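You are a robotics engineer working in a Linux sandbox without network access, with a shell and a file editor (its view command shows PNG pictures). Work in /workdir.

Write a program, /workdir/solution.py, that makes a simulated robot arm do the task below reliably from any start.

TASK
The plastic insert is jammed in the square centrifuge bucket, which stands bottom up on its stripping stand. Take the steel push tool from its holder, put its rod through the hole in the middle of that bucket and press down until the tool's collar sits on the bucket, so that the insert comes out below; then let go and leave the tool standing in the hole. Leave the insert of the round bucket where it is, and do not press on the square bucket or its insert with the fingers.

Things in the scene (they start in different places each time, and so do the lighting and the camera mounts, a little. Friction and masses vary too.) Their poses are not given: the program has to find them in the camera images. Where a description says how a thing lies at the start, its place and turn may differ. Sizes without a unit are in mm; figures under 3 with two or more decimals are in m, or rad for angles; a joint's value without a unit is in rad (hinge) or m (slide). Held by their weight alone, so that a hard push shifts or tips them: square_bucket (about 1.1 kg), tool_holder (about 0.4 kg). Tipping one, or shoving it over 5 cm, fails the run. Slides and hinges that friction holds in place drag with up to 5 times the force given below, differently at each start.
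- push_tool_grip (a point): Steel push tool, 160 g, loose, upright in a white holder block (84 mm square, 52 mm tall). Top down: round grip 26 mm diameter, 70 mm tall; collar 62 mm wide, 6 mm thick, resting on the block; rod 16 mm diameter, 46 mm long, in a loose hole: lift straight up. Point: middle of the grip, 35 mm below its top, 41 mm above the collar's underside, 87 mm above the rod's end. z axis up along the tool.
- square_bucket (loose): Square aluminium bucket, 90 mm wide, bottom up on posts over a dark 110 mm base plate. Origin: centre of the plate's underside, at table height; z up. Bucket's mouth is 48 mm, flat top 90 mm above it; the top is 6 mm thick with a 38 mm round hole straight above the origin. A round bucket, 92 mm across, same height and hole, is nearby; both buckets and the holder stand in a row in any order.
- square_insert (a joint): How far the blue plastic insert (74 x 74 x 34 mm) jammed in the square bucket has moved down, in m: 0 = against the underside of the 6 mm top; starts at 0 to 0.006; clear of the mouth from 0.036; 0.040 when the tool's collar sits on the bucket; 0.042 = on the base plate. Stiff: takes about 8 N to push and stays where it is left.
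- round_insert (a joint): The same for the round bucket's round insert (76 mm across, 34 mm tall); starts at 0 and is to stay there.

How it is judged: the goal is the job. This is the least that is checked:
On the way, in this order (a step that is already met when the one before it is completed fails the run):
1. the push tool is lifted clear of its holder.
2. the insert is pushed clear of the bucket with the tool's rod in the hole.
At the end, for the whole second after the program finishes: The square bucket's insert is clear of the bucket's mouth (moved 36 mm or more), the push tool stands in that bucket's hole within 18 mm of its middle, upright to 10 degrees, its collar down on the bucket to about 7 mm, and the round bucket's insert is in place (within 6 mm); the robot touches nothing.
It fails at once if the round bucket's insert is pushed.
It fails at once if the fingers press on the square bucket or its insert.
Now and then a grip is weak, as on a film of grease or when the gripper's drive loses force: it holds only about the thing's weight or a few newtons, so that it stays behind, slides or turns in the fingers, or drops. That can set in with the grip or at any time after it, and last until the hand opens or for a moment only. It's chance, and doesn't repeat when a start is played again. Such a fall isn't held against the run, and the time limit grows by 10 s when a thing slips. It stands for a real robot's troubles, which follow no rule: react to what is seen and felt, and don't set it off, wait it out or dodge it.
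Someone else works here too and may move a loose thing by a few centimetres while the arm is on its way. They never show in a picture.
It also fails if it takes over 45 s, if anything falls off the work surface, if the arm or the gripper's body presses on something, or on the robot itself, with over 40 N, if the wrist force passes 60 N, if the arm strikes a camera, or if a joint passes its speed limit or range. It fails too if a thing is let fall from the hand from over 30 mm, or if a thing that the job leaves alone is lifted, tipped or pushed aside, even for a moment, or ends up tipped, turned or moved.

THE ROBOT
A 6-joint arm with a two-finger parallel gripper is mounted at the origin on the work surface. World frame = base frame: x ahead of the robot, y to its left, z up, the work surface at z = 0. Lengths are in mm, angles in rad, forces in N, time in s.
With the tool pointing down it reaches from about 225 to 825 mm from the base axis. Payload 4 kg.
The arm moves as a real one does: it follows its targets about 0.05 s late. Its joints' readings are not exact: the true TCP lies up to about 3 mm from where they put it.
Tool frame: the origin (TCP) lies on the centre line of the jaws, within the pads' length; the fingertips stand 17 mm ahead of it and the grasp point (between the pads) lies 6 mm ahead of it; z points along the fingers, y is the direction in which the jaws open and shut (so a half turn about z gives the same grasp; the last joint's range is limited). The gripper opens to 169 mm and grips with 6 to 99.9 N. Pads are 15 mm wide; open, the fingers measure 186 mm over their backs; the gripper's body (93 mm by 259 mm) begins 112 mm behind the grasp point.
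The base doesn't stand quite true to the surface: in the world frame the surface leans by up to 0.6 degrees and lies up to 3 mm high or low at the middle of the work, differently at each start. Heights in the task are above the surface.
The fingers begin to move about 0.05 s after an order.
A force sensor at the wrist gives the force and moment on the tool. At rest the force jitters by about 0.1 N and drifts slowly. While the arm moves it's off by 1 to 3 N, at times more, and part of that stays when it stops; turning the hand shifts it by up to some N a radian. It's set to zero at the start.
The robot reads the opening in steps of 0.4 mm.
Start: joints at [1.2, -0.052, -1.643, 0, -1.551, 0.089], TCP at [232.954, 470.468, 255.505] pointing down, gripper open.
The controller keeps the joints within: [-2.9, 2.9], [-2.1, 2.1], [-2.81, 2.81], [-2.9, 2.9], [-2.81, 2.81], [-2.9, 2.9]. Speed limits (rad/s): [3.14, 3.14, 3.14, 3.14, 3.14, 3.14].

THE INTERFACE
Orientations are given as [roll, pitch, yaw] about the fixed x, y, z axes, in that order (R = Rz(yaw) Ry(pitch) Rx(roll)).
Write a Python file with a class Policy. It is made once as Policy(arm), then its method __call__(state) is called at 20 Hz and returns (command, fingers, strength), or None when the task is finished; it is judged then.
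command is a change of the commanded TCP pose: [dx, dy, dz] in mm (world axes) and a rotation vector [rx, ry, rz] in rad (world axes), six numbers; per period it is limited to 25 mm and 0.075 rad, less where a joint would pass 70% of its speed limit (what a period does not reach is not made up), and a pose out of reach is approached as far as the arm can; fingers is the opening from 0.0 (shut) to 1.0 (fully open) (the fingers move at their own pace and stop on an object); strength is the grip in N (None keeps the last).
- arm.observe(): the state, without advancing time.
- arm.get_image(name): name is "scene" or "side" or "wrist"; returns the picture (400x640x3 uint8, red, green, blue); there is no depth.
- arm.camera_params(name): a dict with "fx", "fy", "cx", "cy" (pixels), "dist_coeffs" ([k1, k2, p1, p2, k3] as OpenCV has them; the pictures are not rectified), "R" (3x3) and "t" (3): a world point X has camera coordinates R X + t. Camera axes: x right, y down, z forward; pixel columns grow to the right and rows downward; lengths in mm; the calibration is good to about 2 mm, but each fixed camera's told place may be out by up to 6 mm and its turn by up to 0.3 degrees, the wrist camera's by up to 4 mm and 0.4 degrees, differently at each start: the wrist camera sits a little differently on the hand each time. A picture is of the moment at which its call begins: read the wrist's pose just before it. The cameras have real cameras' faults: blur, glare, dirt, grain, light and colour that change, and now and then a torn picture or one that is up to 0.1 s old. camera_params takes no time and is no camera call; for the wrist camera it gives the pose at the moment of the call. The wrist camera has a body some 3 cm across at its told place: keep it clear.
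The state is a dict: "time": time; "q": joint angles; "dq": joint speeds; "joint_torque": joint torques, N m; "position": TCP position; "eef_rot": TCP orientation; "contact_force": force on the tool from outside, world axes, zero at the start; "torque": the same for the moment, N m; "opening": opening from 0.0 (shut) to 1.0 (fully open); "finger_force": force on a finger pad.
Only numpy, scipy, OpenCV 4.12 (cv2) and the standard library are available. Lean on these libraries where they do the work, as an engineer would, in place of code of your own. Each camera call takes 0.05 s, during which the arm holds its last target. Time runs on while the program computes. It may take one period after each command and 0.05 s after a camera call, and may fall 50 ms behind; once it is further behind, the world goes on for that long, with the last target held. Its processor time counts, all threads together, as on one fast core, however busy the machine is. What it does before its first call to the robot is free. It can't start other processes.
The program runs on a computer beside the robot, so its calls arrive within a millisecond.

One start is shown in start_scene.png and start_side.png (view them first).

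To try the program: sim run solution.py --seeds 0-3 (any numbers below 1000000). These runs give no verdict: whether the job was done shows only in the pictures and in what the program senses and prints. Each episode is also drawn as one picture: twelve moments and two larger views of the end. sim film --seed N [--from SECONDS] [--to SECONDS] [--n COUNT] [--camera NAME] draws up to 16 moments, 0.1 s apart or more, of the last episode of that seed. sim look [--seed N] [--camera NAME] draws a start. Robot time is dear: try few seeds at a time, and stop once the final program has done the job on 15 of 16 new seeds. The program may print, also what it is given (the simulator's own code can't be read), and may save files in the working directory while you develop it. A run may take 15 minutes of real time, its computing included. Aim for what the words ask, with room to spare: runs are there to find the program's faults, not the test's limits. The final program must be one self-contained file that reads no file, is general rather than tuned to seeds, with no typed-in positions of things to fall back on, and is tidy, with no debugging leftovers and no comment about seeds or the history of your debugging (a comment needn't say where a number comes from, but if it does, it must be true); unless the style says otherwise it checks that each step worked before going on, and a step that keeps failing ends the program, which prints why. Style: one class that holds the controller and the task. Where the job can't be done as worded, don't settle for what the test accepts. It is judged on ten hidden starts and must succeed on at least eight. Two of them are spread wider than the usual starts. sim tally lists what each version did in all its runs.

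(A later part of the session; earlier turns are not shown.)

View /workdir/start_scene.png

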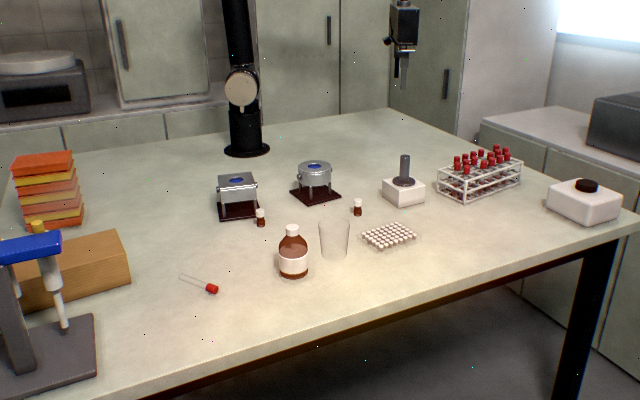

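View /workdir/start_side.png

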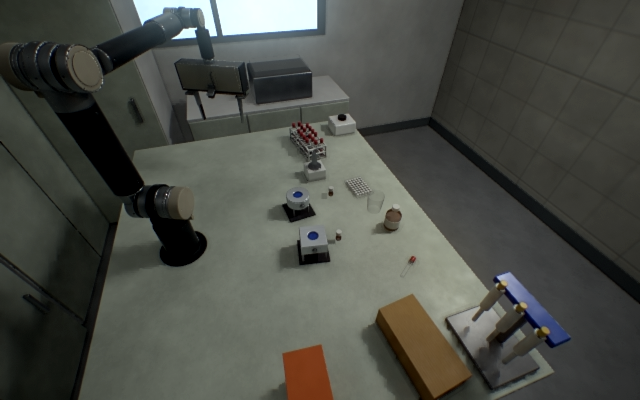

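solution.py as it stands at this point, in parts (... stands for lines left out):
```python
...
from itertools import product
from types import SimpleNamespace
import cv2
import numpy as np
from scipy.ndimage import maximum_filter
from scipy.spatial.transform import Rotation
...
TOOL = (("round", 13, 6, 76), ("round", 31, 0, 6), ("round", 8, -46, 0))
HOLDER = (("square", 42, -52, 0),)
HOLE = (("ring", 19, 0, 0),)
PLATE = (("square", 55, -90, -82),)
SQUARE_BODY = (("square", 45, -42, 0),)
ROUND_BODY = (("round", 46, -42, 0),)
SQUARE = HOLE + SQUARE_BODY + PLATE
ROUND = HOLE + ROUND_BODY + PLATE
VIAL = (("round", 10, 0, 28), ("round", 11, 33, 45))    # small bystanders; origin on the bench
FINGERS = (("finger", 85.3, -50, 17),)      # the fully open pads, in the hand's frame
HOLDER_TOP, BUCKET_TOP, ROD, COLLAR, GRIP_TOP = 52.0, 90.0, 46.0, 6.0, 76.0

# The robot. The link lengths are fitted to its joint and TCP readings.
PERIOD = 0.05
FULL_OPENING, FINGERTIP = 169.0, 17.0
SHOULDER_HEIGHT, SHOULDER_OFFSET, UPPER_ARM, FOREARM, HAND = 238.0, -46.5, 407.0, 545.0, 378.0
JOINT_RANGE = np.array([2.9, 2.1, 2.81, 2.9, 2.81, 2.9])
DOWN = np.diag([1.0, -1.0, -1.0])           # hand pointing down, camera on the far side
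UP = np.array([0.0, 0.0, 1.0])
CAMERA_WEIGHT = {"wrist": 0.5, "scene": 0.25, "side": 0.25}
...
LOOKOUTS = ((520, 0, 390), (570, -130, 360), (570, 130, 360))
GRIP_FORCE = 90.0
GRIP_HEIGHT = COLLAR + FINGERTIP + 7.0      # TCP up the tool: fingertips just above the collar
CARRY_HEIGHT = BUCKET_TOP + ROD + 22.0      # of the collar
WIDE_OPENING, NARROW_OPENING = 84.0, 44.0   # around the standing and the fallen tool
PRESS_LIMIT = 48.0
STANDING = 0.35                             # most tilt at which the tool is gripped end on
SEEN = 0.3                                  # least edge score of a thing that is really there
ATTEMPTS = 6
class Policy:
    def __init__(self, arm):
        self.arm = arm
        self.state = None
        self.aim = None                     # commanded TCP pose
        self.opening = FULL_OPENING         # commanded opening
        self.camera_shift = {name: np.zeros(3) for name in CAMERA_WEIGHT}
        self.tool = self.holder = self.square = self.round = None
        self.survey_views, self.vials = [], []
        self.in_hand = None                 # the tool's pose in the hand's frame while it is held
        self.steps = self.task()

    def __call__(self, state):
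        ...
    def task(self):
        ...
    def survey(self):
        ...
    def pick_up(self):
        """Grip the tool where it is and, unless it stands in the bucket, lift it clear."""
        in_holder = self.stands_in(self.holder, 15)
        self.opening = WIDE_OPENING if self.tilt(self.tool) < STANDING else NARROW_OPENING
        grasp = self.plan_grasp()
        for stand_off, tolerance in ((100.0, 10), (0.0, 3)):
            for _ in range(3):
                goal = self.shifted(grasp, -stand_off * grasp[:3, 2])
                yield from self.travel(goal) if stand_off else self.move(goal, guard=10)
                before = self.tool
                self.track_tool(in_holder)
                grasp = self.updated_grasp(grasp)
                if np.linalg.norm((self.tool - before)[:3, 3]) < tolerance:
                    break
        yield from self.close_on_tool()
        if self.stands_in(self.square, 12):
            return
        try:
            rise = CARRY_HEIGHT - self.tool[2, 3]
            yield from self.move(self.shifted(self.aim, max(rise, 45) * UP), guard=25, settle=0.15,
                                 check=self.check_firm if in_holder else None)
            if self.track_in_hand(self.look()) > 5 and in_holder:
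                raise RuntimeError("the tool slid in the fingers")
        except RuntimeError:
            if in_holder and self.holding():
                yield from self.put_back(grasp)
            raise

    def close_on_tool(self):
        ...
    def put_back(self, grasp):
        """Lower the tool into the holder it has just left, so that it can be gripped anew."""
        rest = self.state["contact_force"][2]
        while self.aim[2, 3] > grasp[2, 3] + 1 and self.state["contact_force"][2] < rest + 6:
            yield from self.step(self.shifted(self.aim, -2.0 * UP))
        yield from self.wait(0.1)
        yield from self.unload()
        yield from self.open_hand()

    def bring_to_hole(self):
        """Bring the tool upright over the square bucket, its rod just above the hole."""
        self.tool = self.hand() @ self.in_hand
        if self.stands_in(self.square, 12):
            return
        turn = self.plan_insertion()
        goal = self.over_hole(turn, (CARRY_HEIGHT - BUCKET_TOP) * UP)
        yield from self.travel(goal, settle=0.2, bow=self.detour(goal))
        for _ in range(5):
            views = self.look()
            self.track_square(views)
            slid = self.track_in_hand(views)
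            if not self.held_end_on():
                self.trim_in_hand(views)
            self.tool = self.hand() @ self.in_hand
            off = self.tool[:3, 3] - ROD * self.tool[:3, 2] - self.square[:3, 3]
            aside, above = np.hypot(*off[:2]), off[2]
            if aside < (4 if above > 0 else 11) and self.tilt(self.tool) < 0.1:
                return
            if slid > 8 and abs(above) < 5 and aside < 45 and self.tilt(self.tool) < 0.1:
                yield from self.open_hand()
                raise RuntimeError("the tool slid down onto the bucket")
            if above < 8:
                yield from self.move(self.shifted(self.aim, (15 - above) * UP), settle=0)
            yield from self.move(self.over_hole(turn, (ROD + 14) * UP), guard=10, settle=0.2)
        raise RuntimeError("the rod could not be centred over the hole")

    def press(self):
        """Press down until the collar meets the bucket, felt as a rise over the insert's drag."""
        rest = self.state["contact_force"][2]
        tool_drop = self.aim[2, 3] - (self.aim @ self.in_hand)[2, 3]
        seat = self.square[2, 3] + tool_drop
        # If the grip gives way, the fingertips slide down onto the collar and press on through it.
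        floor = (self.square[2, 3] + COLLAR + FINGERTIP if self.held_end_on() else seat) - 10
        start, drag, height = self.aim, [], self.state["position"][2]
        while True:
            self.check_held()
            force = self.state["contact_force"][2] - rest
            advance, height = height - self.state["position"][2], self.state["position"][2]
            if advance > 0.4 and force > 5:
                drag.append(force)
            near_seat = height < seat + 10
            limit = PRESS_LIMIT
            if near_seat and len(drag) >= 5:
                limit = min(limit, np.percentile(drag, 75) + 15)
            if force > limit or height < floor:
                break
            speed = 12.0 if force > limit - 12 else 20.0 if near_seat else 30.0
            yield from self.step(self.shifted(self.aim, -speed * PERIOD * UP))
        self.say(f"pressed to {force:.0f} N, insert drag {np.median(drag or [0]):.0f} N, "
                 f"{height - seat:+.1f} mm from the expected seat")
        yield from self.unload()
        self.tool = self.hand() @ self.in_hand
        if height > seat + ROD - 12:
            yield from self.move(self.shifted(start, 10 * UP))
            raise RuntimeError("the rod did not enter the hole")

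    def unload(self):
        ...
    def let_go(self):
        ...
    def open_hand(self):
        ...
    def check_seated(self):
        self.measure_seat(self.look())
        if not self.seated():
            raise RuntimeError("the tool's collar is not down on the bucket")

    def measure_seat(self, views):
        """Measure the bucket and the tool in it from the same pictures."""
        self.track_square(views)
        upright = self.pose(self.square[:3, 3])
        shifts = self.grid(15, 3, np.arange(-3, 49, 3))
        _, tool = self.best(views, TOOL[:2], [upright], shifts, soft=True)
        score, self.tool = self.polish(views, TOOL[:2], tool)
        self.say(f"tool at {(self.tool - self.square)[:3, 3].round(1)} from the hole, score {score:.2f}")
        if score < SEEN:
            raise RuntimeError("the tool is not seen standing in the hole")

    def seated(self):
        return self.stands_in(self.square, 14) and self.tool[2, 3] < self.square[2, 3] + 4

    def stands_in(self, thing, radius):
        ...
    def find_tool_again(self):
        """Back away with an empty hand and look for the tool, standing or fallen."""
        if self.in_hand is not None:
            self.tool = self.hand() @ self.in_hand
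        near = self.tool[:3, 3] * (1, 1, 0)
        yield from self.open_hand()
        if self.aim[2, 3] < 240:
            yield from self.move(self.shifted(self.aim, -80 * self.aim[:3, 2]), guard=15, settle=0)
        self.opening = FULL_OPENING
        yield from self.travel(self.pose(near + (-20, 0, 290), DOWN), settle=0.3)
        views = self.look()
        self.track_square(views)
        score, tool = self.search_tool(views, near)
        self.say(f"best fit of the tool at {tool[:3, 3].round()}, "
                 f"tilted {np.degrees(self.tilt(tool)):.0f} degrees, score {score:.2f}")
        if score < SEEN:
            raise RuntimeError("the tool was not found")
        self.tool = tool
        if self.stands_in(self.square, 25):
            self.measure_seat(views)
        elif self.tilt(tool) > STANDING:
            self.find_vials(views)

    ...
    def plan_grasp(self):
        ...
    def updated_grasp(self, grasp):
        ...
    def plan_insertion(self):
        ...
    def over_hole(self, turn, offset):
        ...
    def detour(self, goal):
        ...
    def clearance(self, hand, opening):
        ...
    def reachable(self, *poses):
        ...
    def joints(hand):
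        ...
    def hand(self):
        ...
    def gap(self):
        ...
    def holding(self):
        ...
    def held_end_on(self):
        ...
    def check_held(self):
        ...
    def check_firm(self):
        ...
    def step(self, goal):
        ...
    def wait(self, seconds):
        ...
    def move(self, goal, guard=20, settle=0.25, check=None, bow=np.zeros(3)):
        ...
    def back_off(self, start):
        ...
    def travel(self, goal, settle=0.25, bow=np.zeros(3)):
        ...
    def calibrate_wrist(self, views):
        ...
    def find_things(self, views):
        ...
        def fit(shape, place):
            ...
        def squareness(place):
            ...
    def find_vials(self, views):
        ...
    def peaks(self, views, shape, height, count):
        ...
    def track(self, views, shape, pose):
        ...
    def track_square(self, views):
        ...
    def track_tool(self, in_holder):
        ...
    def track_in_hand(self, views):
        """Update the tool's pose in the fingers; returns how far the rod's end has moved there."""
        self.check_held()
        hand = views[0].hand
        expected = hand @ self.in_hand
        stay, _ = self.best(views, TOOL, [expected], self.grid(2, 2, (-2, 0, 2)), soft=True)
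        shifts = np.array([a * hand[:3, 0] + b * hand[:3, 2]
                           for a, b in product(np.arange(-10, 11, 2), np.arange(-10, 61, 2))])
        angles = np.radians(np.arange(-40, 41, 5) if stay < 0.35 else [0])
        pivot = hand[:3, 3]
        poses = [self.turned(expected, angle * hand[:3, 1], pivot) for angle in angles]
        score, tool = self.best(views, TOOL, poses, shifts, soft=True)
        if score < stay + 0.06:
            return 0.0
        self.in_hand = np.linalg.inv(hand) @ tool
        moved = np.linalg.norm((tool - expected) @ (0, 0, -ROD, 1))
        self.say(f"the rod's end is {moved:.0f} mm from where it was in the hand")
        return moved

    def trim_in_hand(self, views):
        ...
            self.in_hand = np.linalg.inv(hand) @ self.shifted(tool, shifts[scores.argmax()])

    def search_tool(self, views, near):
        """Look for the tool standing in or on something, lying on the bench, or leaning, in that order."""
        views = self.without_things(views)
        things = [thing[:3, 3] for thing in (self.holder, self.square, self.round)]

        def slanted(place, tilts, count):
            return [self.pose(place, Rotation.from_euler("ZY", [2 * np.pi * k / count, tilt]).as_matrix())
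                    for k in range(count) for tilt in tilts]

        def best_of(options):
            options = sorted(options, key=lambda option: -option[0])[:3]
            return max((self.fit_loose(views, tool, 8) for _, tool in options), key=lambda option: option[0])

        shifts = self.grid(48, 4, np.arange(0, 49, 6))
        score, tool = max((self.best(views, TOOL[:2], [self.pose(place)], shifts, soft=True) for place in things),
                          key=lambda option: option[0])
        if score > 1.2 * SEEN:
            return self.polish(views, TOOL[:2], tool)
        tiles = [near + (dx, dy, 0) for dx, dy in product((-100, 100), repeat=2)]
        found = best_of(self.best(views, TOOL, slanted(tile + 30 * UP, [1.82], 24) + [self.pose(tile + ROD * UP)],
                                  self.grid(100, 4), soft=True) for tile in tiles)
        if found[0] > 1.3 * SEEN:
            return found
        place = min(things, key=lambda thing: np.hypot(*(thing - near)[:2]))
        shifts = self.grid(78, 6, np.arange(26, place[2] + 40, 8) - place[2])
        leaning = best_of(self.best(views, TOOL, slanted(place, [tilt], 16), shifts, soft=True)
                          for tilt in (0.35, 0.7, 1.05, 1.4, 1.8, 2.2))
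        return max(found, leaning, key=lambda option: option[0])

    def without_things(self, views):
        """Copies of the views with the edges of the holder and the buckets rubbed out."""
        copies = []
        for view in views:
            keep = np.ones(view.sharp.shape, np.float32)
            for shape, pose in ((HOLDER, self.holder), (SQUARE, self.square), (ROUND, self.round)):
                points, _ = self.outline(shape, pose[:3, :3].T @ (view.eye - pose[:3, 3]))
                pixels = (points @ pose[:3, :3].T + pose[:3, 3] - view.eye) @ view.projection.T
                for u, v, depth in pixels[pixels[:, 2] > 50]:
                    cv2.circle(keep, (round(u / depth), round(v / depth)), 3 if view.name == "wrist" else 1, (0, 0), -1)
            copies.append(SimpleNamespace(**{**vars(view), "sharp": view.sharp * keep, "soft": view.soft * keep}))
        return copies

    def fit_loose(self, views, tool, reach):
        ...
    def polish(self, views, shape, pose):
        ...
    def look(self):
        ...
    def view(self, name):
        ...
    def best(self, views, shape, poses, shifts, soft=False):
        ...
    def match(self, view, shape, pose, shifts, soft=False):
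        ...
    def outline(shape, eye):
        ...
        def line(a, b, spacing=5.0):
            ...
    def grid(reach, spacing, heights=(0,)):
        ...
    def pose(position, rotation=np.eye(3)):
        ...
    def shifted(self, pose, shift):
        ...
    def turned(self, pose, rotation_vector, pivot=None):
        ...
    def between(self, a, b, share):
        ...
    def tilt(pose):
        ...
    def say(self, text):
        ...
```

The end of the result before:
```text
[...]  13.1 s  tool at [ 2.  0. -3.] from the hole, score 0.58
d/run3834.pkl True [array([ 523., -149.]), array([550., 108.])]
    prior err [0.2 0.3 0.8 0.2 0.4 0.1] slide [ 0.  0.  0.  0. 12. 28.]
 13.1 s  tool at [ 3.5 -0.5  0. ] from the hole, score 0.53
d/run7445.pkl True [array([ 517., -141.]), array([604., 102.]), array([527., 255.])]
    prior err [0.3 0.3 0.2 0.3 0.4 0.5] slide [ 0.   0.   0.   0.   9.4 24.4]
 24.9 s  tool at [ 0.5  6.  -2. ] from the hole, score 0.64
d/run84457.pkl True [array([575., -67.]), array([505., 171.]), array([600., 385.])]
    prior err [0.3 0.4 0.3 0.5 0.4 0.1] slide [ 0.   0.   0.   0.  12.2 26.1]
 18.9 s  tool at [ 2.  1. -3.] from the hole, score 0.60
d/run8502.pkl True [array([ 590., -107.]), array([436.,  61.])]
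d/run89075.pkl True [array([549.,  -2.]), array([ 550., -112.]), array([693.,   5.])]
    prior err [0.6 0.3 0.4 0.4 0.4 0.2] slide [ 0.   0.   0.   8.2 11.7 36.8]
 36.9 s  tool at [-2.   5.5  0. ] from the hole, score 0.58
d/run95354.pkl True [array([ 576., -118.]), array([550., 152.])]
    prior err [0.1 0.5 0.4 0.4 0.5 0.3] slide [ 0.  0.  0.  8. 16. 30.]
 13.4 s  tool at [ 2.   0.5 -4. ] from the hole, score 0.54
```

```bash
cd /workdir; python3 - <<'E'
s=open('solution.py').read()
def rep(a,b):
    global s
    assert s.count(a)==1,(s.count(a),a)
    s=s.replace(a,b)
rep('> 5 and in_holder','> 9 and in_holder')
rep('stay + 0.06','stay + 0.08')
rep('''        self.steps = self.task()''','''        self.felt_seat = False              # whether the last press ended with the collar on the bucket
        self.steps = self.task()''')
rep('''        yield from self.unload()
        self.tool = self.hand() @ self.in_hand
''','''        self.felt_seat = force > limit and near_seat
        yield from self.unload()
        self.tool = self.hand() @ self.in_hand
''')
rep('''        return self.stands_in(self.square, 14) and self.tool[2, 3] < self.square[2, 3] + 4''','''        return self.felt_seat and self.stands_in(self.square, 14) and self.tool[2, 3] < self.square[2, 3] + 6''')
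rep("if self.stands_in(self.square, 12):\n            return\n        try","if self.stands_in(self.square, 14):\n            return\n        try")
rep("if self.stands_in(self.square, 12):","if self.stands_in(self.square, 14):")
rep("the tool's collar is not down on the bucket","the collar was not both felt and seen to be down on the bucket")
open('solution.py','w').write(s)
E
(cat solution.py devtail.py; echo "DELAY=lambda s:0.5;DUR=0.35;GAP=29"; cat inj.py) > devi.py;  sim run devi.py --seeds 4,10,1,6 | grep -v -e '^ *printed' -e shifts -e holder | cut -c1-230
```

```text
seed 4: ran (39.28 s, 26.27 s of it while the program computed)
  peaks (forces smoothed over 0.04 s; joint_speed as a share of its limit): {'wrist_N': 4.6, 'joint_speed': 0.32}
      6.5 s     inhand 0.52 [677.42   3.4  156.83] ax [0. 0. 1.]
      7.5 s  attempt 1: the tool slipped out of the fingers
      9.1 s     sq 0.94 [576.  165.5  92. ] ax [0. 0. 1.]
      9.1 s     loose 0.25 [671.61  54.65  25.  ] ax [-0.16  0.91 -0.38]
      9.1 s     loose 0.19 [614.61 348.65  33.  ] ax [ 0.75  0.61 -0.26]
      9.1 s     loose 0.21 [453.61 330.65  32.  ] ax [0. 0. 1.]
      9.1 s     loose 0.16 [654.  106.5  67. ] ax [-0.38  0.02  0.92]
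      9.1 s     loose 0.18 [661.  137.5  31. ] ax [ 0.17 -0.97  0.15]
      9.1 s     loose 0.17 [533.  165.5  42. ] ax [0.6 0.  0.8]
      9.1 s  best fit of the tool at [672.  55.  25.], tilted 112 degrees, score 0.25
      9.1 s  attempt 2: the tool was not found
     14.8 s     sq 0.95 [576. 166.  92.] ax [0. 0. 1.]
     14.8 s     loose 0.29 [671.61  57.65  31.  ] ax [-0.13  0.95 -0.28]
     14.8 s     loose 0.18 [616.61 348.65  33.  ] ax [ 0.66  0.69 -0.3 ]
     14.8 s     loose 0.21 [455.61 330.65  32.  ] ax [-0.02  0.02  1.  ]
     14.8 s     loose 0.16 [656. 106.  67.] ax [-0.42  0.04  0.91]
     14.8 s     loose 0.18 [647. 135.  29.] ax [ 0.27 -0.96  0.13]
     14.8 s     loose 0.16 [531. 166.  38.] ax [0.61 0.   0.79]
     14.8 s  best fit of the tool at [672.  58.  31.], tilted 106 degrees, score 0.29
     14.8 s  attempt 3: the tool was not found
     20.6 s     sq 0.95 [576. 166.  92.] ax [0. 0. 1.]
     20.6 s     loose 0.29 [671.61  57.65  31.  ] ax [-0.13  0.95 -0.28]
     20.6 s     loose 0.18 [616.61 348.65  33.  ] ax [ 0.66  0.69 -0.3 ]
     20.6 s     loose 0.22 [455.61 330.65  32.  ] ax [-0.02  0.02  1.  ]
     20.6 s     loose 0.16 [652. 104.  66.] ax [-0.38  0.    0.92]
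     20.6 s     loose 0.17 [655.  93. 141.] ax [ 0.14 -0.95  0.28]
     20.6 s     loose 0.15 [531. 166.  38.] ax [0.61 0.   0.79]
     20.6 s  best fit of the tool at [672.  58.  31.], tilted 106 degrees, score 0.29
     20.6 s  attempt 4: the tool was not found
     26.2 s     sq 0.95 [576. 166.  92.] ax [0. 0. 1.]
     26.2 s     loose 0.29 [671.61  57.65  31.  ] ax [-0.13  0.95 -0.28]
     26.2 s     loose 0.18 [616.61 348.65  33.  ] ax [ 0.66  0.69 -0.3 ]
     26.2 s     loose 0.22 [455.61 330.65  32.  ] ax [-0.02  0.02  1.  ]
     26.2 s     loose 0.16 [652. 104.  66.] ax [-0.38  0.    0.92]
     26.2 s     loose 0.19 [658. 135.  29.] ax [ 0.16 -0.95  0.28]
     26.2 s     loose 0.14 [570. 124.  97.] ax [0.22 0.59 0.78]
     26.2 s  best fit of the tool at [672.  58.  31.], tilted 106 degrees, score 0.29
     26.2 s  attempt 5: the tool was not found
     32.6 s     sq 0.94 [576. 166.  92.] ax [0. 0. 1.]
     32.6 s     loose 0.30 [671.61  57.65  31.  ] ax [-0.15  0.95 -0.28]
     32.6 s     loose 0.18 [616.61 348.65  33.  ] ax [ 0.66  0.69 -0.3 ]
     32.6 s     loose 0.22 [455.61 330.65  32.  ] ax [-0.02  0.02  1.  ]
     32.6 s     loose 0.16 [651. 105.  66.] ax [-0.4  -0.06  0.92]
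     32.6 s     loose 0.17 [648. 135.  31.] ax [ 0.24 -0.95  0.19]
     32.6 s     loose 0.16 [531. 166.  38.] ax [0.61 0.   0.79]
     32.6 s  best fit of the tool at [672.  58.  31.], tilted 106 degrees, score 0.30
     32.6 s  attempt 6: the tool was not found
     32.6 s  stopped after 6 attempts: the tool was not found
    id 89075
seed 10: ran (12.43 s, 0.33 s of it while the program computed)
  peaks (forces smoothed over 0.04 s; joint_speed as a share of its limit): {'wrist_N': 26.45, 'joint_speed': 0.32}
      6.4 s     inhand 0.45 [499.03 126.72 159.01] ax [-0. -0.  1.]
      7.5 s     sq 0.67 [508.  -25.5  90. ] ax [0. 0. 1.]
      7.5 s  the rod's end is 32 mm from where it was in the hand
      7.5 s     inhand 0.39 [509.35 -26.5  126.28] ax [0. 0. 1.]
      9.6 s  pressed to 25 N, insert drag 9 N, -1.0 mm from the expected seat
     11.0 s     sq 0.74 [508. -25.  90.] ax [0. 0. 1.]
     11.0 s  tool at [3.5 5.  0. ] from the hole, score 0.62
     11.0 s  done: the insert is out and the tool stands in the hole
    id 8502
seed 1: ran (26.68 s, 2.23 s of it while the program computed)
  peaks (forces smoothed over 0.04 s; joint_speed as a share of its limit): {'wrist_N': 25.87, 'joint_speed': 0.45}
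      6.7 s     inhand 0.30 [537.73 249.12 158.91] ax [-0. -0.  1.]
      7.7 s  attempt 1: the tool slipped out of the fingers
      9.3 s     sq 0.74 [ 541. -146.   90.] ax [0. 0. 1.]
      9.3 s     loose 0.43 [422.7  -46.11  34.  ] ax [-0.31 -0.91 -0.27]
      9.3 s     loose 0.20 [574.7  179.89  18.  ] ax [-0.22 -0.91 -0.36]
      9.3 s     loose 0.19 [626.7  -31.11  34.  ] ax [ 0.    1.   -0.04]
      9.3 s  best fit of the tool at [423. -46.  34.], tilted 105 degrees, score 0.43
     14.2 s     loose 0.34 [422.7  -44.11  30.  ] ax [-0.29 -0.92 -0.25]
     15.3 s     loose 0.27 [421.7  -44.11  28.  ] ax [-0.29 -0.93 -0.23]
     16.6 s     inhand 0.21 [422.8  -44.29 157.53] ax [-0.29 -0.93 -0.23]
     19.7 s     sq 0.41 [ 541.  -144.5   89. ] ax [0. 0. 1.]
     19.7 s     inhand 0.23 [ 541.71 -144.09  159.02] ax [-0. -0.  1.]
     20.4 s     sq 0.39 [ 542. -144.   89.] ax [0. 0. 1.]
     20.4 s     inhand 0.21 [ 540.66 -145.38  148.29] ax [ 0. -0.  1.]
     23.8 s  pressed to 28 N, insert drag 12 N, -1.4 mm from the expected seat
     25.2 s     sq 0.49 [ 540.5 -147.5   91. ] ax [0. 0. 1.]
     25.2 s  tool at [ 0.  1. -1.] from the hole, score 0.41
     25.2 s  done: the insert is out and the tool stands in the hole
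    id 14502
seed 6: stopped at 45.00 s: out of time (45.0 s, 33.15 s of it while the program computed)
  peaks (forces smoothed over 0.04 s; joint_speed as a share of its limit): {'wrist_N': 8.84, 'joint_speed': 0.32}
      6.7 s     inhand 0.45 [ 552.68 -266.71  156.67] ax [ 0. -0.  1.]
      7.7 s  attempt 1: the tool slipped out of the fingers
      9.3 s     sq 0.81 [444.5  67.   91. ] ax [0. 0. 1.]
      9.3 s     loose 0.21 [349.2  160.95  35.  ] ax [-0.02  0.02  1.  ]
      9.3 s     loose 0.15 [516.2   49.95  33.  ] ax [-0.83  0.39 -0.39]
      9.3 s     loose 0.18 [ 592.2  -205.05   18.  ] ax [ 0.2  0.9 -0.4]
      9.3 s     loose 0.23 [440.5   6.   32. ] ax [ 0.24  0.97 -0.06]
      9.3 s     loose 0.16 [414.5 -12.   27. ] ax [-0.25  0.28  0.92]
      9.3 s     loose 0.18 [525.5  65.   74. ] ax [-0.23 -0.57  0.79]
      9.3 s  best fit of the tool at [440.   6.  32.], tilted 94 degrees, score 0.23
      9.3 s  attempt 2: the tool was not found
     15.7 s     sq 0.82 [444.5  67.   91. ] ax [0. 0. 1.]
     15.7 s     loose 0.24 [439.2    5.95  30.  ] ax [ 0.16  0.98 -0.15]
     15.7 s     loose 0.14 [516.2   49.95  33.  ] ax [-0.81  0.44 -0.39]
     15.7 s     loose 0.16 [ 592.2  -204.05   19.  ] ax [ 0.2  0.9 -0.4]
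     15.7 s     loose 0.25 [437.5   6.   31. ] ax [ 0.16  0.97 -0.17]
     15.7 s     loose 0.15 [418.5 -10.   28. ] ax [-0.26  0.23  0.94]
     15.7 s     loose 0.19 [525.5  65.   75. ] ax [-0.23 -0.57  0.79]
     15.7 s  best fit of the tool at [438.   6.  31.], tilted 100 degrees, score 0.25
     15.7 s  attempt 3: the tool was not found
     21.1 s     sq 0.82 [444.5  67.   91. ] ax [0. 0. 1.]
     21.1 s     loose 0.21 [350.2  161.95  36.  ] ax [-0.02  0.02  1.  ]
     21.1 s     loose 0.15 [517.2   50.95  33.  ] ax [-0.83  0.39 -0.39]
     21.1 s     loose 0.16 [445.2  -13.05  43.  ] ax [ 0.16 -0.08  0.98]
     21.1 s     loose 0.16 [418.5 -10.   27. ] ax [-0.27  0.21  0.94]
     21.1 s     loose 0.25 [437.5   6.   31. ] ax [ 0.16  0.97 -0.17]
     21.1 s     loose 0.18 [526.5  66.   75. ] ax [-0.24 -0.58  0.78]
     21.1 s  best fit of the tool at [438.   6.  31.], tilted 100 degrees, score 0.25
     21.1 s  attempt 4: the tool was not found
     30.0 s     sq 0.82 [444.5  67.   91. ] ax [0. 0. 1.]
     30.0 s     loose 0.25 [438.2    5.95  30.  ] ax [ 0.16  0.98 -0.15]
     30.0 s     loose 0.16 [515.2   50.95  32.  ] ax [-0.94  0.31 -0.11]
     30.0 s     loose 0.17 [450.2  -12.05  47.  ] ax [-0.21 -0.29  0.93]
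     30.0 s     loose 0.26 [437.5   6.   31. ] ax [ 0.16  0.97 -0.17]
     30.0 s     loose 0.16 [417.5 -12.   27. ] ax [-0.26  0.26  0.93]
     30.0 s     loose 0.17 [526.5  68.   76. ] ax [ 0.04 -0.51  0.86]
     30.0 s  best fit of the tool at [438.   6.  31.], tilted 100 degrees, score 0.26
     30.0 s  attempt 5: the tool was not found
     38.0 s     sq 0.83 [444.5  67.   91. ] ax [0. 0. 1.]
     38.0 s     loose 0.17 [514.2   51.95  32.  ] ax [-0.95  0.3  -0.11]
     38.0 s     loose 0.25 [437.2    5.95  31.  ] ax [ 0.16  0.97 -0.17]
     38.0 s     loose 0.17 [ 591.2  -204.05   20.  ] ax [ 0.22  0.89 -0.4 ]
     38.0 s     loose 0.16 [418.5 -10.   28. ] ax [-0.26  0.23  0.94]
     38.0 s     loose 0.18 [527.5  69.   75. ] ax [ 0.02 -0.57  0.82]
     38.0 s     loose 0.25 [437.5   6.   31. ] ax [ 0.16  0.97 -0.17]
     38.0 s  best fit of the tool at [438.   6.  31.], tilted 100 degrees, score 0.25
     38.0 s  attempt 6: the tool was not found
     38.0 s  stopped after 6 attempts: the tool was not found
    id 95354
seed 1 drawn, picture: /workdir/pics/film_41_1.png
seed 4 drawn, picture: /workdir/pics/film_41_4.png
seed 6 drawn, picture: /workdir/pics/film_41_6.png
seed 10 drawn, picture: /workdir/pics/film_41_10.png
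4 run
```

```bash
cd /workdir; python3 -c "
import cv2,numpy as np
cv2.imwrite('m2.png',np.vstack([cv2.imread('pics/film_41_%d.png'%i)[675:] for i in (4,6,1)]))"; python3 show.py 89075 11
```

View /workdir/m2.png

View /workdir/m.png

```text
loose 0.29276958
```

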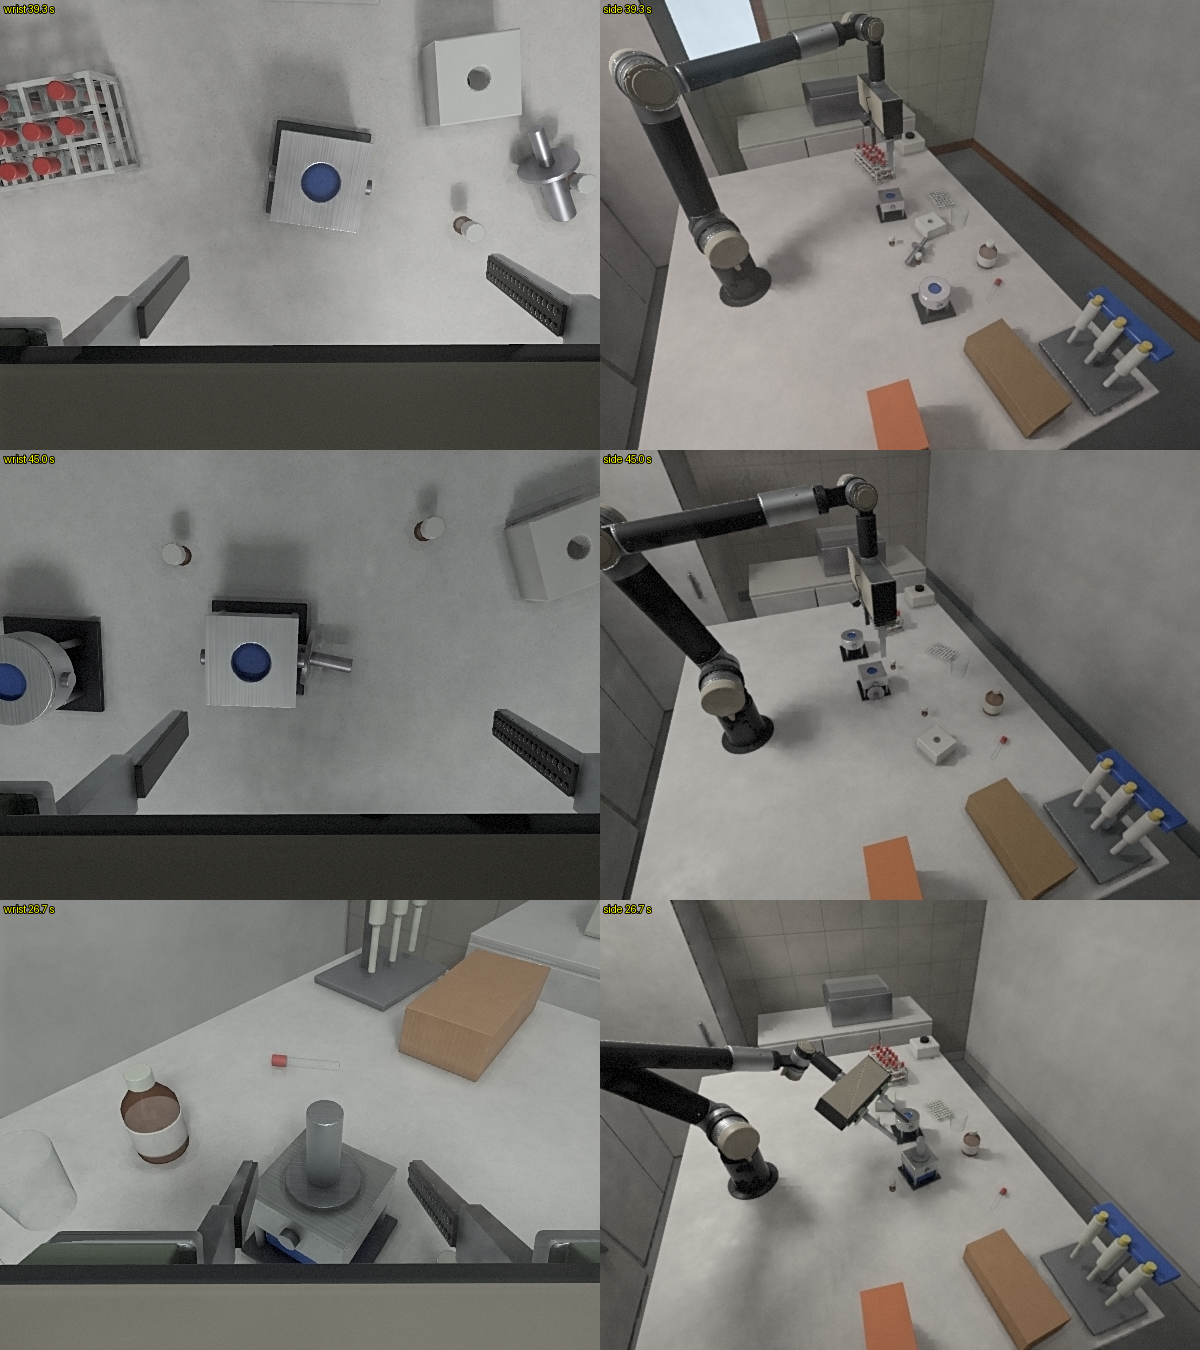

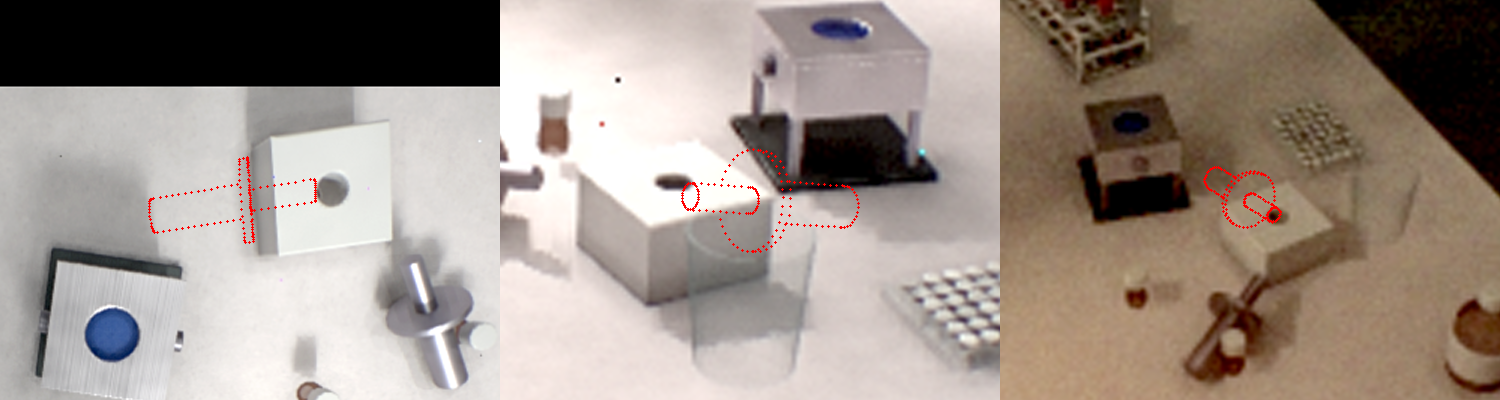

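```bash
cd /workdir; python3 - <<'E'
s=open('solution.py').read()
def rep(a,b):
    global s
    assert s.count(a)==1,(s.count(a),a)
    s=s.replace(a,b)
i=s.index('        def best_of(options):');j=s.index('    def without_things')
s=s[:i]+'''        shifts = self.grid(48, 4, np.arange(0, 49, 6))
        score, tool = max((self.best(views, TOOL[:2], [self.pose(place)], shifts, soft=True) for place in things),
                          key=lambda option: option[0])
        if score > 1.2 * SEEN:
            return self.polish(views, TOOL[:2], tool)
        searches = []
        for dx, dy in sorted(product((0, -200, 200), repeat=2), key=lambda tile: np.hypot(1.1 * tile[0], tile[1])):
            tile = near + (dx, dy, 0)
            searches.append((slanted(tile + LYING_HEIGHT * UP, LYING_TILT, 24) + [self.pose(tile + ROD * UP)],
                             self.grid(100, 4)))
        place = min(things, key=lambda thing: np.hypot(*(thing - near)[:2]))
        shifts = self.grid(78, 6, np.arange(26, place[2] + 40, 8) - place[2])
        searches += [(slanted(place, tilt, 16), shifts) for tilt in (1.8, 1.4, 1.05, 0.7, 0.35, 2.2)]
        found = (0.0, tool)
        for poses, shifts in searches:
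            _, tool = self.best(views, TOOL, poses, shifts, soft=True)
            found = max(found, self.fit_loose(views, tool, 8), key=lambda option: option[0])
            if found[0] > 1.2 * SEEN:
                break
        return found

'''+s[j:]
rep('''        def slanted(place, tilts, count):
            return [self.pose(place, Rotation.from_euler("ZY", [2 * np.pi * k / count, tilt]).as_matrix())
                    for k in range(count) for tilt in tilts]''','''        def slanted(place, tilt, count):
            return [self.pose(place, Rotation.from_euler("ZY", [2 * np.pi * k / count, tilt]).as_matrix())
                    for k in range(count)]''')
rep('''
# The robot.''','''LYING_HEIGHT, LYING_TILT = 30.0, 1.82       # of the tool resting on its collar's rim and its grip's end

# The robot.''')
rep('GRIP_TOP = 52.0, 90.0, 46.0, 6.0, 76.0','= 52.0, 90.0, 46.0, 6.0');rep('COLLAR, = ','COLLAR = ')
rep('''        if score < SEEN:
            raise RuntimeError("the tool was not found")
        self.tool = tool
''','''        self.tool = tool                    # if the fit is poor, the next look is taken from above it
        if score < SEEN:
            raise RuntimeError("the tool was not found")
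''')
rep('''            self.tool = self.hand() @ self.in_hand
        near = self.tool[:3, 3] * (1, 1, 0)''','''            self.tool = self.hand() @ self.in_hand
        near = self.tool[:3, 3] * (1, 1, 0)
        near *= np.clip(np.linalg.norm(near), 400, 720) / np.linalg.norm(near)''')
rep("near + (-20, 0, 290)","near + (-20, 0, 320)")
open('solution.py','w').write(s)
E
cat > inj2.py <<'E'

Dev=Policy
class Policy(Dev):
    t0=None;dur=0;bad=False
    def mode(s): return MODES[s.id]
    def close_on_tool(s):
        yield from super().close_on_tool()
        if s.t0 is None and s.mode()=='stay': s.t0=s.state['time'];s.dur=99
        if s.t0 is None and s.mode()=='slide': s.t0=s.state['time']+.25;s.dur=.2
    def check_firm(s): pass
    def press(s):
        if s.t0 is None and s.mode()=='press': s.t0=s.state['time']+1.2;s.dur=99
        if s.t0 is None and s.mode()=='miss':
            s.t0=0; yield from s.move(s.shifted(s.aim,np.array([0,24.,0])))
        yield from super().press()
    def bring_to_hole(s):
        if s.t0 is None and s.mode()=='drop': s.t0=s.state['time']+.5;s.dur=.35
        yield from super().bring_to_hole()
    def open_hand(s):
        s.dur=0
        yield from super().open_hand()
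    def __call__(s,st):
        r=super().__call__(st)
        if r is not None and s.t0 is not None and s.t0<st['time']<s.t0+s.dur: r=(r[0],(29 if s.mode()=='drop' else 26.6)/169,6)
        return r
E
(cat solution.py devtail.py; echo "MODES={7445:'stay',14502:'slide',32460:'press',2326:'miss',89075:'drop'}"; cat inj2.py) > devi.py;  sim run devi.py --seeds 0-4 | grep -v -e '^ *printed' -e shifts -e holder | cut -c1-230
```

```text
seed 0: ran (26.24 s, 0.69 s of it while the program computed)
  peaks (forces smoothed over 0.04 s; joint_speed as a share of its limit): {'wrist_N': 52.16, 'joint_speed': 0.32}
      6.7 s     inhand 0.12 [510.85 234.16 159.28] ax [-0. -0.  1.]
      8.1 s     sq 0.90 [556.5 -10.5  92. ] ax [0. 0. 1.]
      8.1 s     inhand 0.18 [556.08  -9.68 158.06] ax [-0. -0.  1.]
     12.2 s  pressed to 51 N, insert drag 0 N, -13.3 mm from the expected seat
     13.6 s     sq 0.86 [557.5   8.   93. ] ax [0. 0. 1.]
     13.6 s  tool at [19.   0.5  0. ] from the hole, score 0.27
     13.6 s  attempt 1: the tool is not seen standing in the hole
     15.1 s     sq 0.91 [558.    8.5  92. ] ax [0. 0. 1.]
     15.1 s  best fit of the tool at [506. 238.  50.], tilted 0 degrees, score 0.65
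     19.1 s     inhand 0.40 [510.06 233.57 159.68] ax [-0. -0.  1.]
     20.4 s     sq 0.75 [557.5   8.   92. ] ax [0. 0. 1.]
     20.4 s     inhand 0.46 [558.09   6.32 160.12] ax [-0.  0.  1.]
     23.3 s  pressed to 28 N, insert drag 11 N, -0.5 mm from the expected seat
     24.7 s     sq 0.75 [557.5   8.   92. ] ax [0. 0. 1.]
     24.7 s  tool at [ 2.   0.5 -1. ] from the hole, score 0.59
     24.7 s  done: the insert is out and the tool stands in the hole
    id 7445
seed 1: ran (19.79 s, 0.59 s of it while the program computed)
  peaks (forces smoothed over 0.04 s; joint_speed as a share of its limit): {'wrist_N': 25.79, 'joint_speed': 0.32}
      6.4 s  attempt 1: the tool slipped out of the fingers
      8.2 s     sq 0.44 [ 539. -143.   88.] ax [0. 0. 1.]
      8.2 s  best fit of the tool at [534. 248.  52.], tilted 0 degrees, score 0.47
     11.9 s     inhand 0.27 [536.57 247.15 158.08] ax [0. 0. 1.]
     13.5 s     sq 0.50 [ 542.  -147.5   91. ] ax [0. 0. 1.]
     13.5 s     inhand 0.28 [ 538.31 -144.54  156.45] ax [-0.  0.  1.]
     14.1 s     sq 0.48 [ 542.  -147.5   91. ] ax [0. 0. 1.]
     14.1 s     inhand 0.28 [ 541.3  -147.18  150.76] ax [ 0. -0.  1.]
     16.9 s  pressed to 27 N, insert drag 11 N, -2.0 mm from the expected seat
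     18.3 s     sq 0.48 [ 541.5 -148.    90. ] ax [0. 0. 1.]
     18.3 s  tool at [2. 1. 1.] from the hole, score 0.46
     18.3 s  done: the insert is out and the tool stands in the hole
    id 14502
seed 2: ran (14.33 s, 0.43 s of it while the program computed)
  peaks (forces smoothed over 0.04 s; joint_speed as a share of its limit): {'wrist_N': 26.99, 'joint_speed': 0.32}; upsets: ['square_bucket was moved 19 mm at 7.2 s']
      6.5 s     inhand 0.44 [480.56  13.23 158.07] ax [-0. -0.  1.]
      7.7 s     sq 0.74 [603.5 195.   91. ] ax [0. 0. 1.]
      7.7 s     inhand 0.35 [587.47 204.3  158.11] ax [-0.  0.  1.]
      8.4 s     sq 0.79 [603.5 195.   91. ] ax [0. 0. 1.]
      8.4 s     inhand 0.40 [604.27 193.19 150.72] ax [-0.  0.  1.]
     11.5 s  pressed to 28 N, insert drag 11 N, -9.0 mm from the expected seat
     12.9 s     sq 0.76 [603.5 208.   91. ] ax [0. 0. 1.]
     12.9 s  tool at [ 0.5 10.5 -1. ] from the hole, score 0.55
     12.9 s  done: the insert is out and the tool stands in the hole
    id 32460
seed 3: ran (17.97 s, 0.37 s of it while the program computed)
  peaks (forces smoothed over 0.04 s; joint_speed as a share of its limit): {'wrist_N': 46.66, 'joint_speed': 0.32}; upsets: ['square_bucket was moved 25 mm at 7.5 s']
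      6.5 s     inhand 0.47 [510.63 167.74 159.04] ax [-0. -0.  1.]
      8.4 s     sq 0.79 [ 521. -277.   89.] ax [0. 0. 1.]
      8.4 s     inhand 0.44 [ 535.6  -295.64  158.17] ax [ 0. -0.  1.]
      9.1 s     sq 0.79 [ 521.  -277.5   89. ] ax [0. 0. 1.]
      9.1 s     inhand 0.44 [ 522.17 -276.09  149.07] ax [-0.  0.  1.]
     11.0 s  pressed to 48 N, insert drag 8 N, +42.4 mm from the expected seat
     11.5 s  attempt 1: the hand met something (26 N)
     12.1 s     sq 0.79 [ 521.  -277.5   89. ] ax [0. 0. 1.]
     12.1 s     inhand 0.44 [ 520.4  -278.99  156.5 ] ax [0. 0. 1.]
     15.1 s  pressed to 27 N, insert drag 12 N, -3.3 mm from the expected seat
     16.5 s     sq 0.70 [ 521.  -277.5   89. ] ax [0. 0. 1.]
     16.5 s  tool at [ 1.   1.5 -2. ] from the hole, score 0.76
     16.5 s  done: the insert is out and the tool stands in the hole
    id 2326
seed 4: stopped at 55.00 s: out of time (55.0 s, 32.35 s of it while the program computed)
  peaks (forces smoothed over 0.04 s; joint_speed as a share of its limit): {'wrist_N': 31.79, 'joint_speed': 0.32}
      6.3 s  attempt 1: the tool slipped out of the fingers
      8.1 s     sq 0.83 [574.5 164.   92. ] ax [0. 0. 1.]
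      8.1 s  best fit of the tool at [672.   4.  53.], tilted 0 degrees, score 0.64
     11.7 s     inhand 0.53 [674.     3.79 158.67] ax [-0. -0.  1.]
     12.7 s  attempt 2: the tool slipped out of the fingers
     14.5 s     sq 0.94 [576. 166.  92.] ax [0. 0. 1.]
     14.5 s     loose 0.17 [661.7  133.36  34.  ] ax [-0.24  0.96 -0.13]
     14.5 s     loose 0.25 [671.7   58.36  32.  ] ax [-0.13  0.96 -0.26]
     14.5 s     loose 0.26 [655.7  408.36  54.  ] ax [-0.06  0.08  1.  ]
     14.5 s     loose 0.09 [305.7   75.36  47.  ] ax [ 0.12 -0.06  0.99]
     14.5 s     loose 0.15 [826.7  118.36  40.  ] ax [-0.86  0.1  -0.5 ]
     14.5 s     loose 0.24 [ 442.7  -111.64   18.  ] ax [ 0.88 -0.48 -0.03]
     14.5 s     loose 0.22 [447.7  338.36  37.  ] ax [-0.04  0.04  1.  ]
     14.5 s     loose 0.24 [671.7   58.36  32.  ] ax [-0.14  0.95 -0.26]
     14.5 s     loose 0.28 [684.7  429.36  34.  ] ax [-0.98 -0.12 -0.17]
     14.5 s     loose 0.15 [650. 141. 118.] ax [-0.26  0.96 -0.12]
     14.5 s     loose 0.18 [661. 138.  31.] ax [ 0.19 -0.97  0.15]
     14.5 s     loose 0.11 [616. 210.  64.] ax [-0.54 -0.65  0.53]
     14.5 s     loose 0.11 [595. 244. 113.] ax [0.25 0.6  0.76]
     14.5 s     loose 0.15 [650. 104.  65.] ax [-0.36  0.02  0.93]
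     14.5 s     loose 0.11 [643. 110.  58.] ax [ 0.57  0.57 -0.59]
     14.5 s  best fit of the tool at [685. 429.  34.], tilted 100 degrees, score 0.28
     14.5 s  attempt 3: the tool was not found
     23.0 s     sq 0.91 [578.5 166.   92. ] ax [0. 0. 1.]
     23.0 s     loose 0.24 [608.99 455.51  42.  ] ax [-0.16  0.02  0.99]
     23.0 s     loose 0.21 [664.99 141.51  33.  ] ax [-0.11  0.88 -0.47]
     23.0 s     loose 0.30 [607.99 530.51  32.  ] ax [ 0.15 -0.95 -0.26]
     23.0 s     loose 0.10 [499.99 483.51  22.  ] ax [-0.87 -0.1  -0.49]
     23.0 s     loose 0.12 [727.99 474.51  27.  ] ax [-0.22  0.91 -0.34]
     23.0 s     loose 0.20 [494.99 167.51  50.  ] ax [0.04 0.06 1.  ]
     23.0 s     loose 0.19 [439.99 641.51  29.  ] ax [-0.66  0.71 -0.25]
     23.0 s     loose 0.17 [709.99 185.51  24.  ] ax [-0.94  0.21 -0.28]
     23.0 s     loose 0.22 [785.99 624.51  28.  ] ax [-0.97 -0.02 -0.25]
     23.0 s     loose 0.13 [645.5 143.   36. ] ax [-0.78  0.47 -0.41]
     23.0 s     loose 0.15 [501.5 107.  137. ] ax [-0.91  0.38  0.19]
     23.0 s     loose 0.19 [664.5 148.   26. ] ax [ 0.22 -0.86  0.47]
     23.0 s     loose 0.15 [557.5  84.  132. ] ax [-0.36  0.39  0.85]
     23.0 s     loose 0.18 [605.5 238.  117. ] ax [0.1  0.34 0.93]
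     23.0 s     loose 0.20 [664.5 139.   33. ] ax [-0.28  0.86 -0.43]
     23.0 s  best fit of the tool at [608. 531.  32.], tilted 105 degrees, score 0.30
     35.1 s  attempt 4: the hand met something (32 N)
     38.2 s     sq 0.84 [579.5 166.5  91. ] ax [0. 0. 1.]
     38.2 s     loose 0.22 [633.51 561.38  49.  ] ax [-0.04  0.1   0.99]
     38.2 s     loose 0.24 [608.51 365.38  32.  ] ax [-0.18  0.98 -0.09]
     38.2 s     loose 0.23 [607.51 637.38  25.  ] ax [ 0.04 -0.97 -0.25]
     38.2 s     loose 0.11 [269.51 498.38  44.  ] ax [0.12 0.3  0.95]
     38.2 s     loose 0.24 [671.51 555.38  23.  ] ax [-0.93 -0.25 -0.29]
     38.2 s     loose 0.18 [426.51 238.38  48.  ] ax [0.02 0.02 1.  ]
     38.2 s     loose 0.22 [421.51 629.38  60.  ] ax [-0.16  0.29  0.94]
     38.2 s     loose 0.21 [656.51 379.38  38.  ] ax [-0.39  0.92 -0.09]
     38.2 s     loose 0.27 [659.51 767.38  40.  ] ax [-0.98  0.22  0.01]
     38.2 s     loose 0.16 [621.5 219.5  38. ] ax [ 1.   -0.04 -0.03]
     38.2 s     loose 0.16 [621.5 220.5  39. ] ax [ 1.   -0.04 -0.03]
     38.2 s     loose 0.17 [664.5 145.5  26. ] ax [ 0.18 -0.8   0.58]
     38.2 s     loose 0.19 [606.5 213.5  35. ] ax [-0.2   0.48  0.85]
     38.2 s     loose 0.21 [605.5 212.5  33. ] ax [0.   0.47 0.88]
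     38.2 s     loose 0.22 [654.5 143.5  27. ] ax [-0.18  0.79 -0.58]
     38.2 s  best fit of the tool at [660. 767.  40.], tilted 89 degrees, score 0.27
     38.2 s  attempt 5: the tool was not found
     47.6 s     sq 0.63 [578.5 166.   92. ] ax [0. 0. 1.]
     47.6 s     loose 0.21 [569.29 463.05  31.  ] ax [-0.98 -0.02 -0.19]
     47.6 s     loose 0.23 [571.29 423.05  23.  ] ax [-0.98 -0.1  -0.15]
     47.6 s     loose 0.25 [532.29 764.05  31.  ] ax [ 0.02 -0.93 -0.38]
     47.6 s     loose 0.17 [208.29 639.05  31.  ] ax [-0.23  0.94 -0.27]
     47.6 s     loose 0.31 [611.29 637.05  28.  ] ax [-0.13  0.99  0.05]
     47.6 s     loose 0.18 [348.29 296.05  32.  ] ax [ 0.83 -0.55 -0.03]
     47.6 s     loose 0.24 [281.29 759.05  37.  ] ax [-0.48  0.79 -0.38]
     47.6 s     loose 0.28 [648.29 401.05  31.  ] ax [-0.19  0.96 -0.21]
     47.6 s     loose 0.22 [617.29 801.05  22.  ] ax [-0.96  0.28 -0.05]
     47.6 s     loose 0.14 [523.5 244.   56. ] ax [-0.99  0.08 -0.15]
     47.6 s     loose 0.14 [624.5 153.   23. ] ax [ 0.87 -0.28  0.4 ]
     47.6 s     loose 0.20 [567.5 242.  130. ] ax [ 0.25 -0.8   0.55]
     47.6 s     loose 0.20 [601.5 212.   32. ] ax [0.02 0.53 0.85]
     47.6 s     loose 0.19 [601.5 212.   33. ] ax [0.02 0.54 0.84]
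     47.6 s     loose 0.21 [602.5 251.   31. ] ax [-0.15  0.83 -0.53]
     47.6 s  best fit of the tool at [611. 637.  28.], tilted 87 degrees, score 0.31
seed 0 drawn, picture: /workdir/pics/film_46_0.png
seed 1 drawn, picture: /workdir/pics/film_46_1.png
seed 2 drawn, picture: /workdir/pics/film_46_2.png
seed 3 drawn, picture: /workdir/pics/film_46_3.png
seed 4 drawn, picture: /workdir/pics/film_46_4.png
5 run
```

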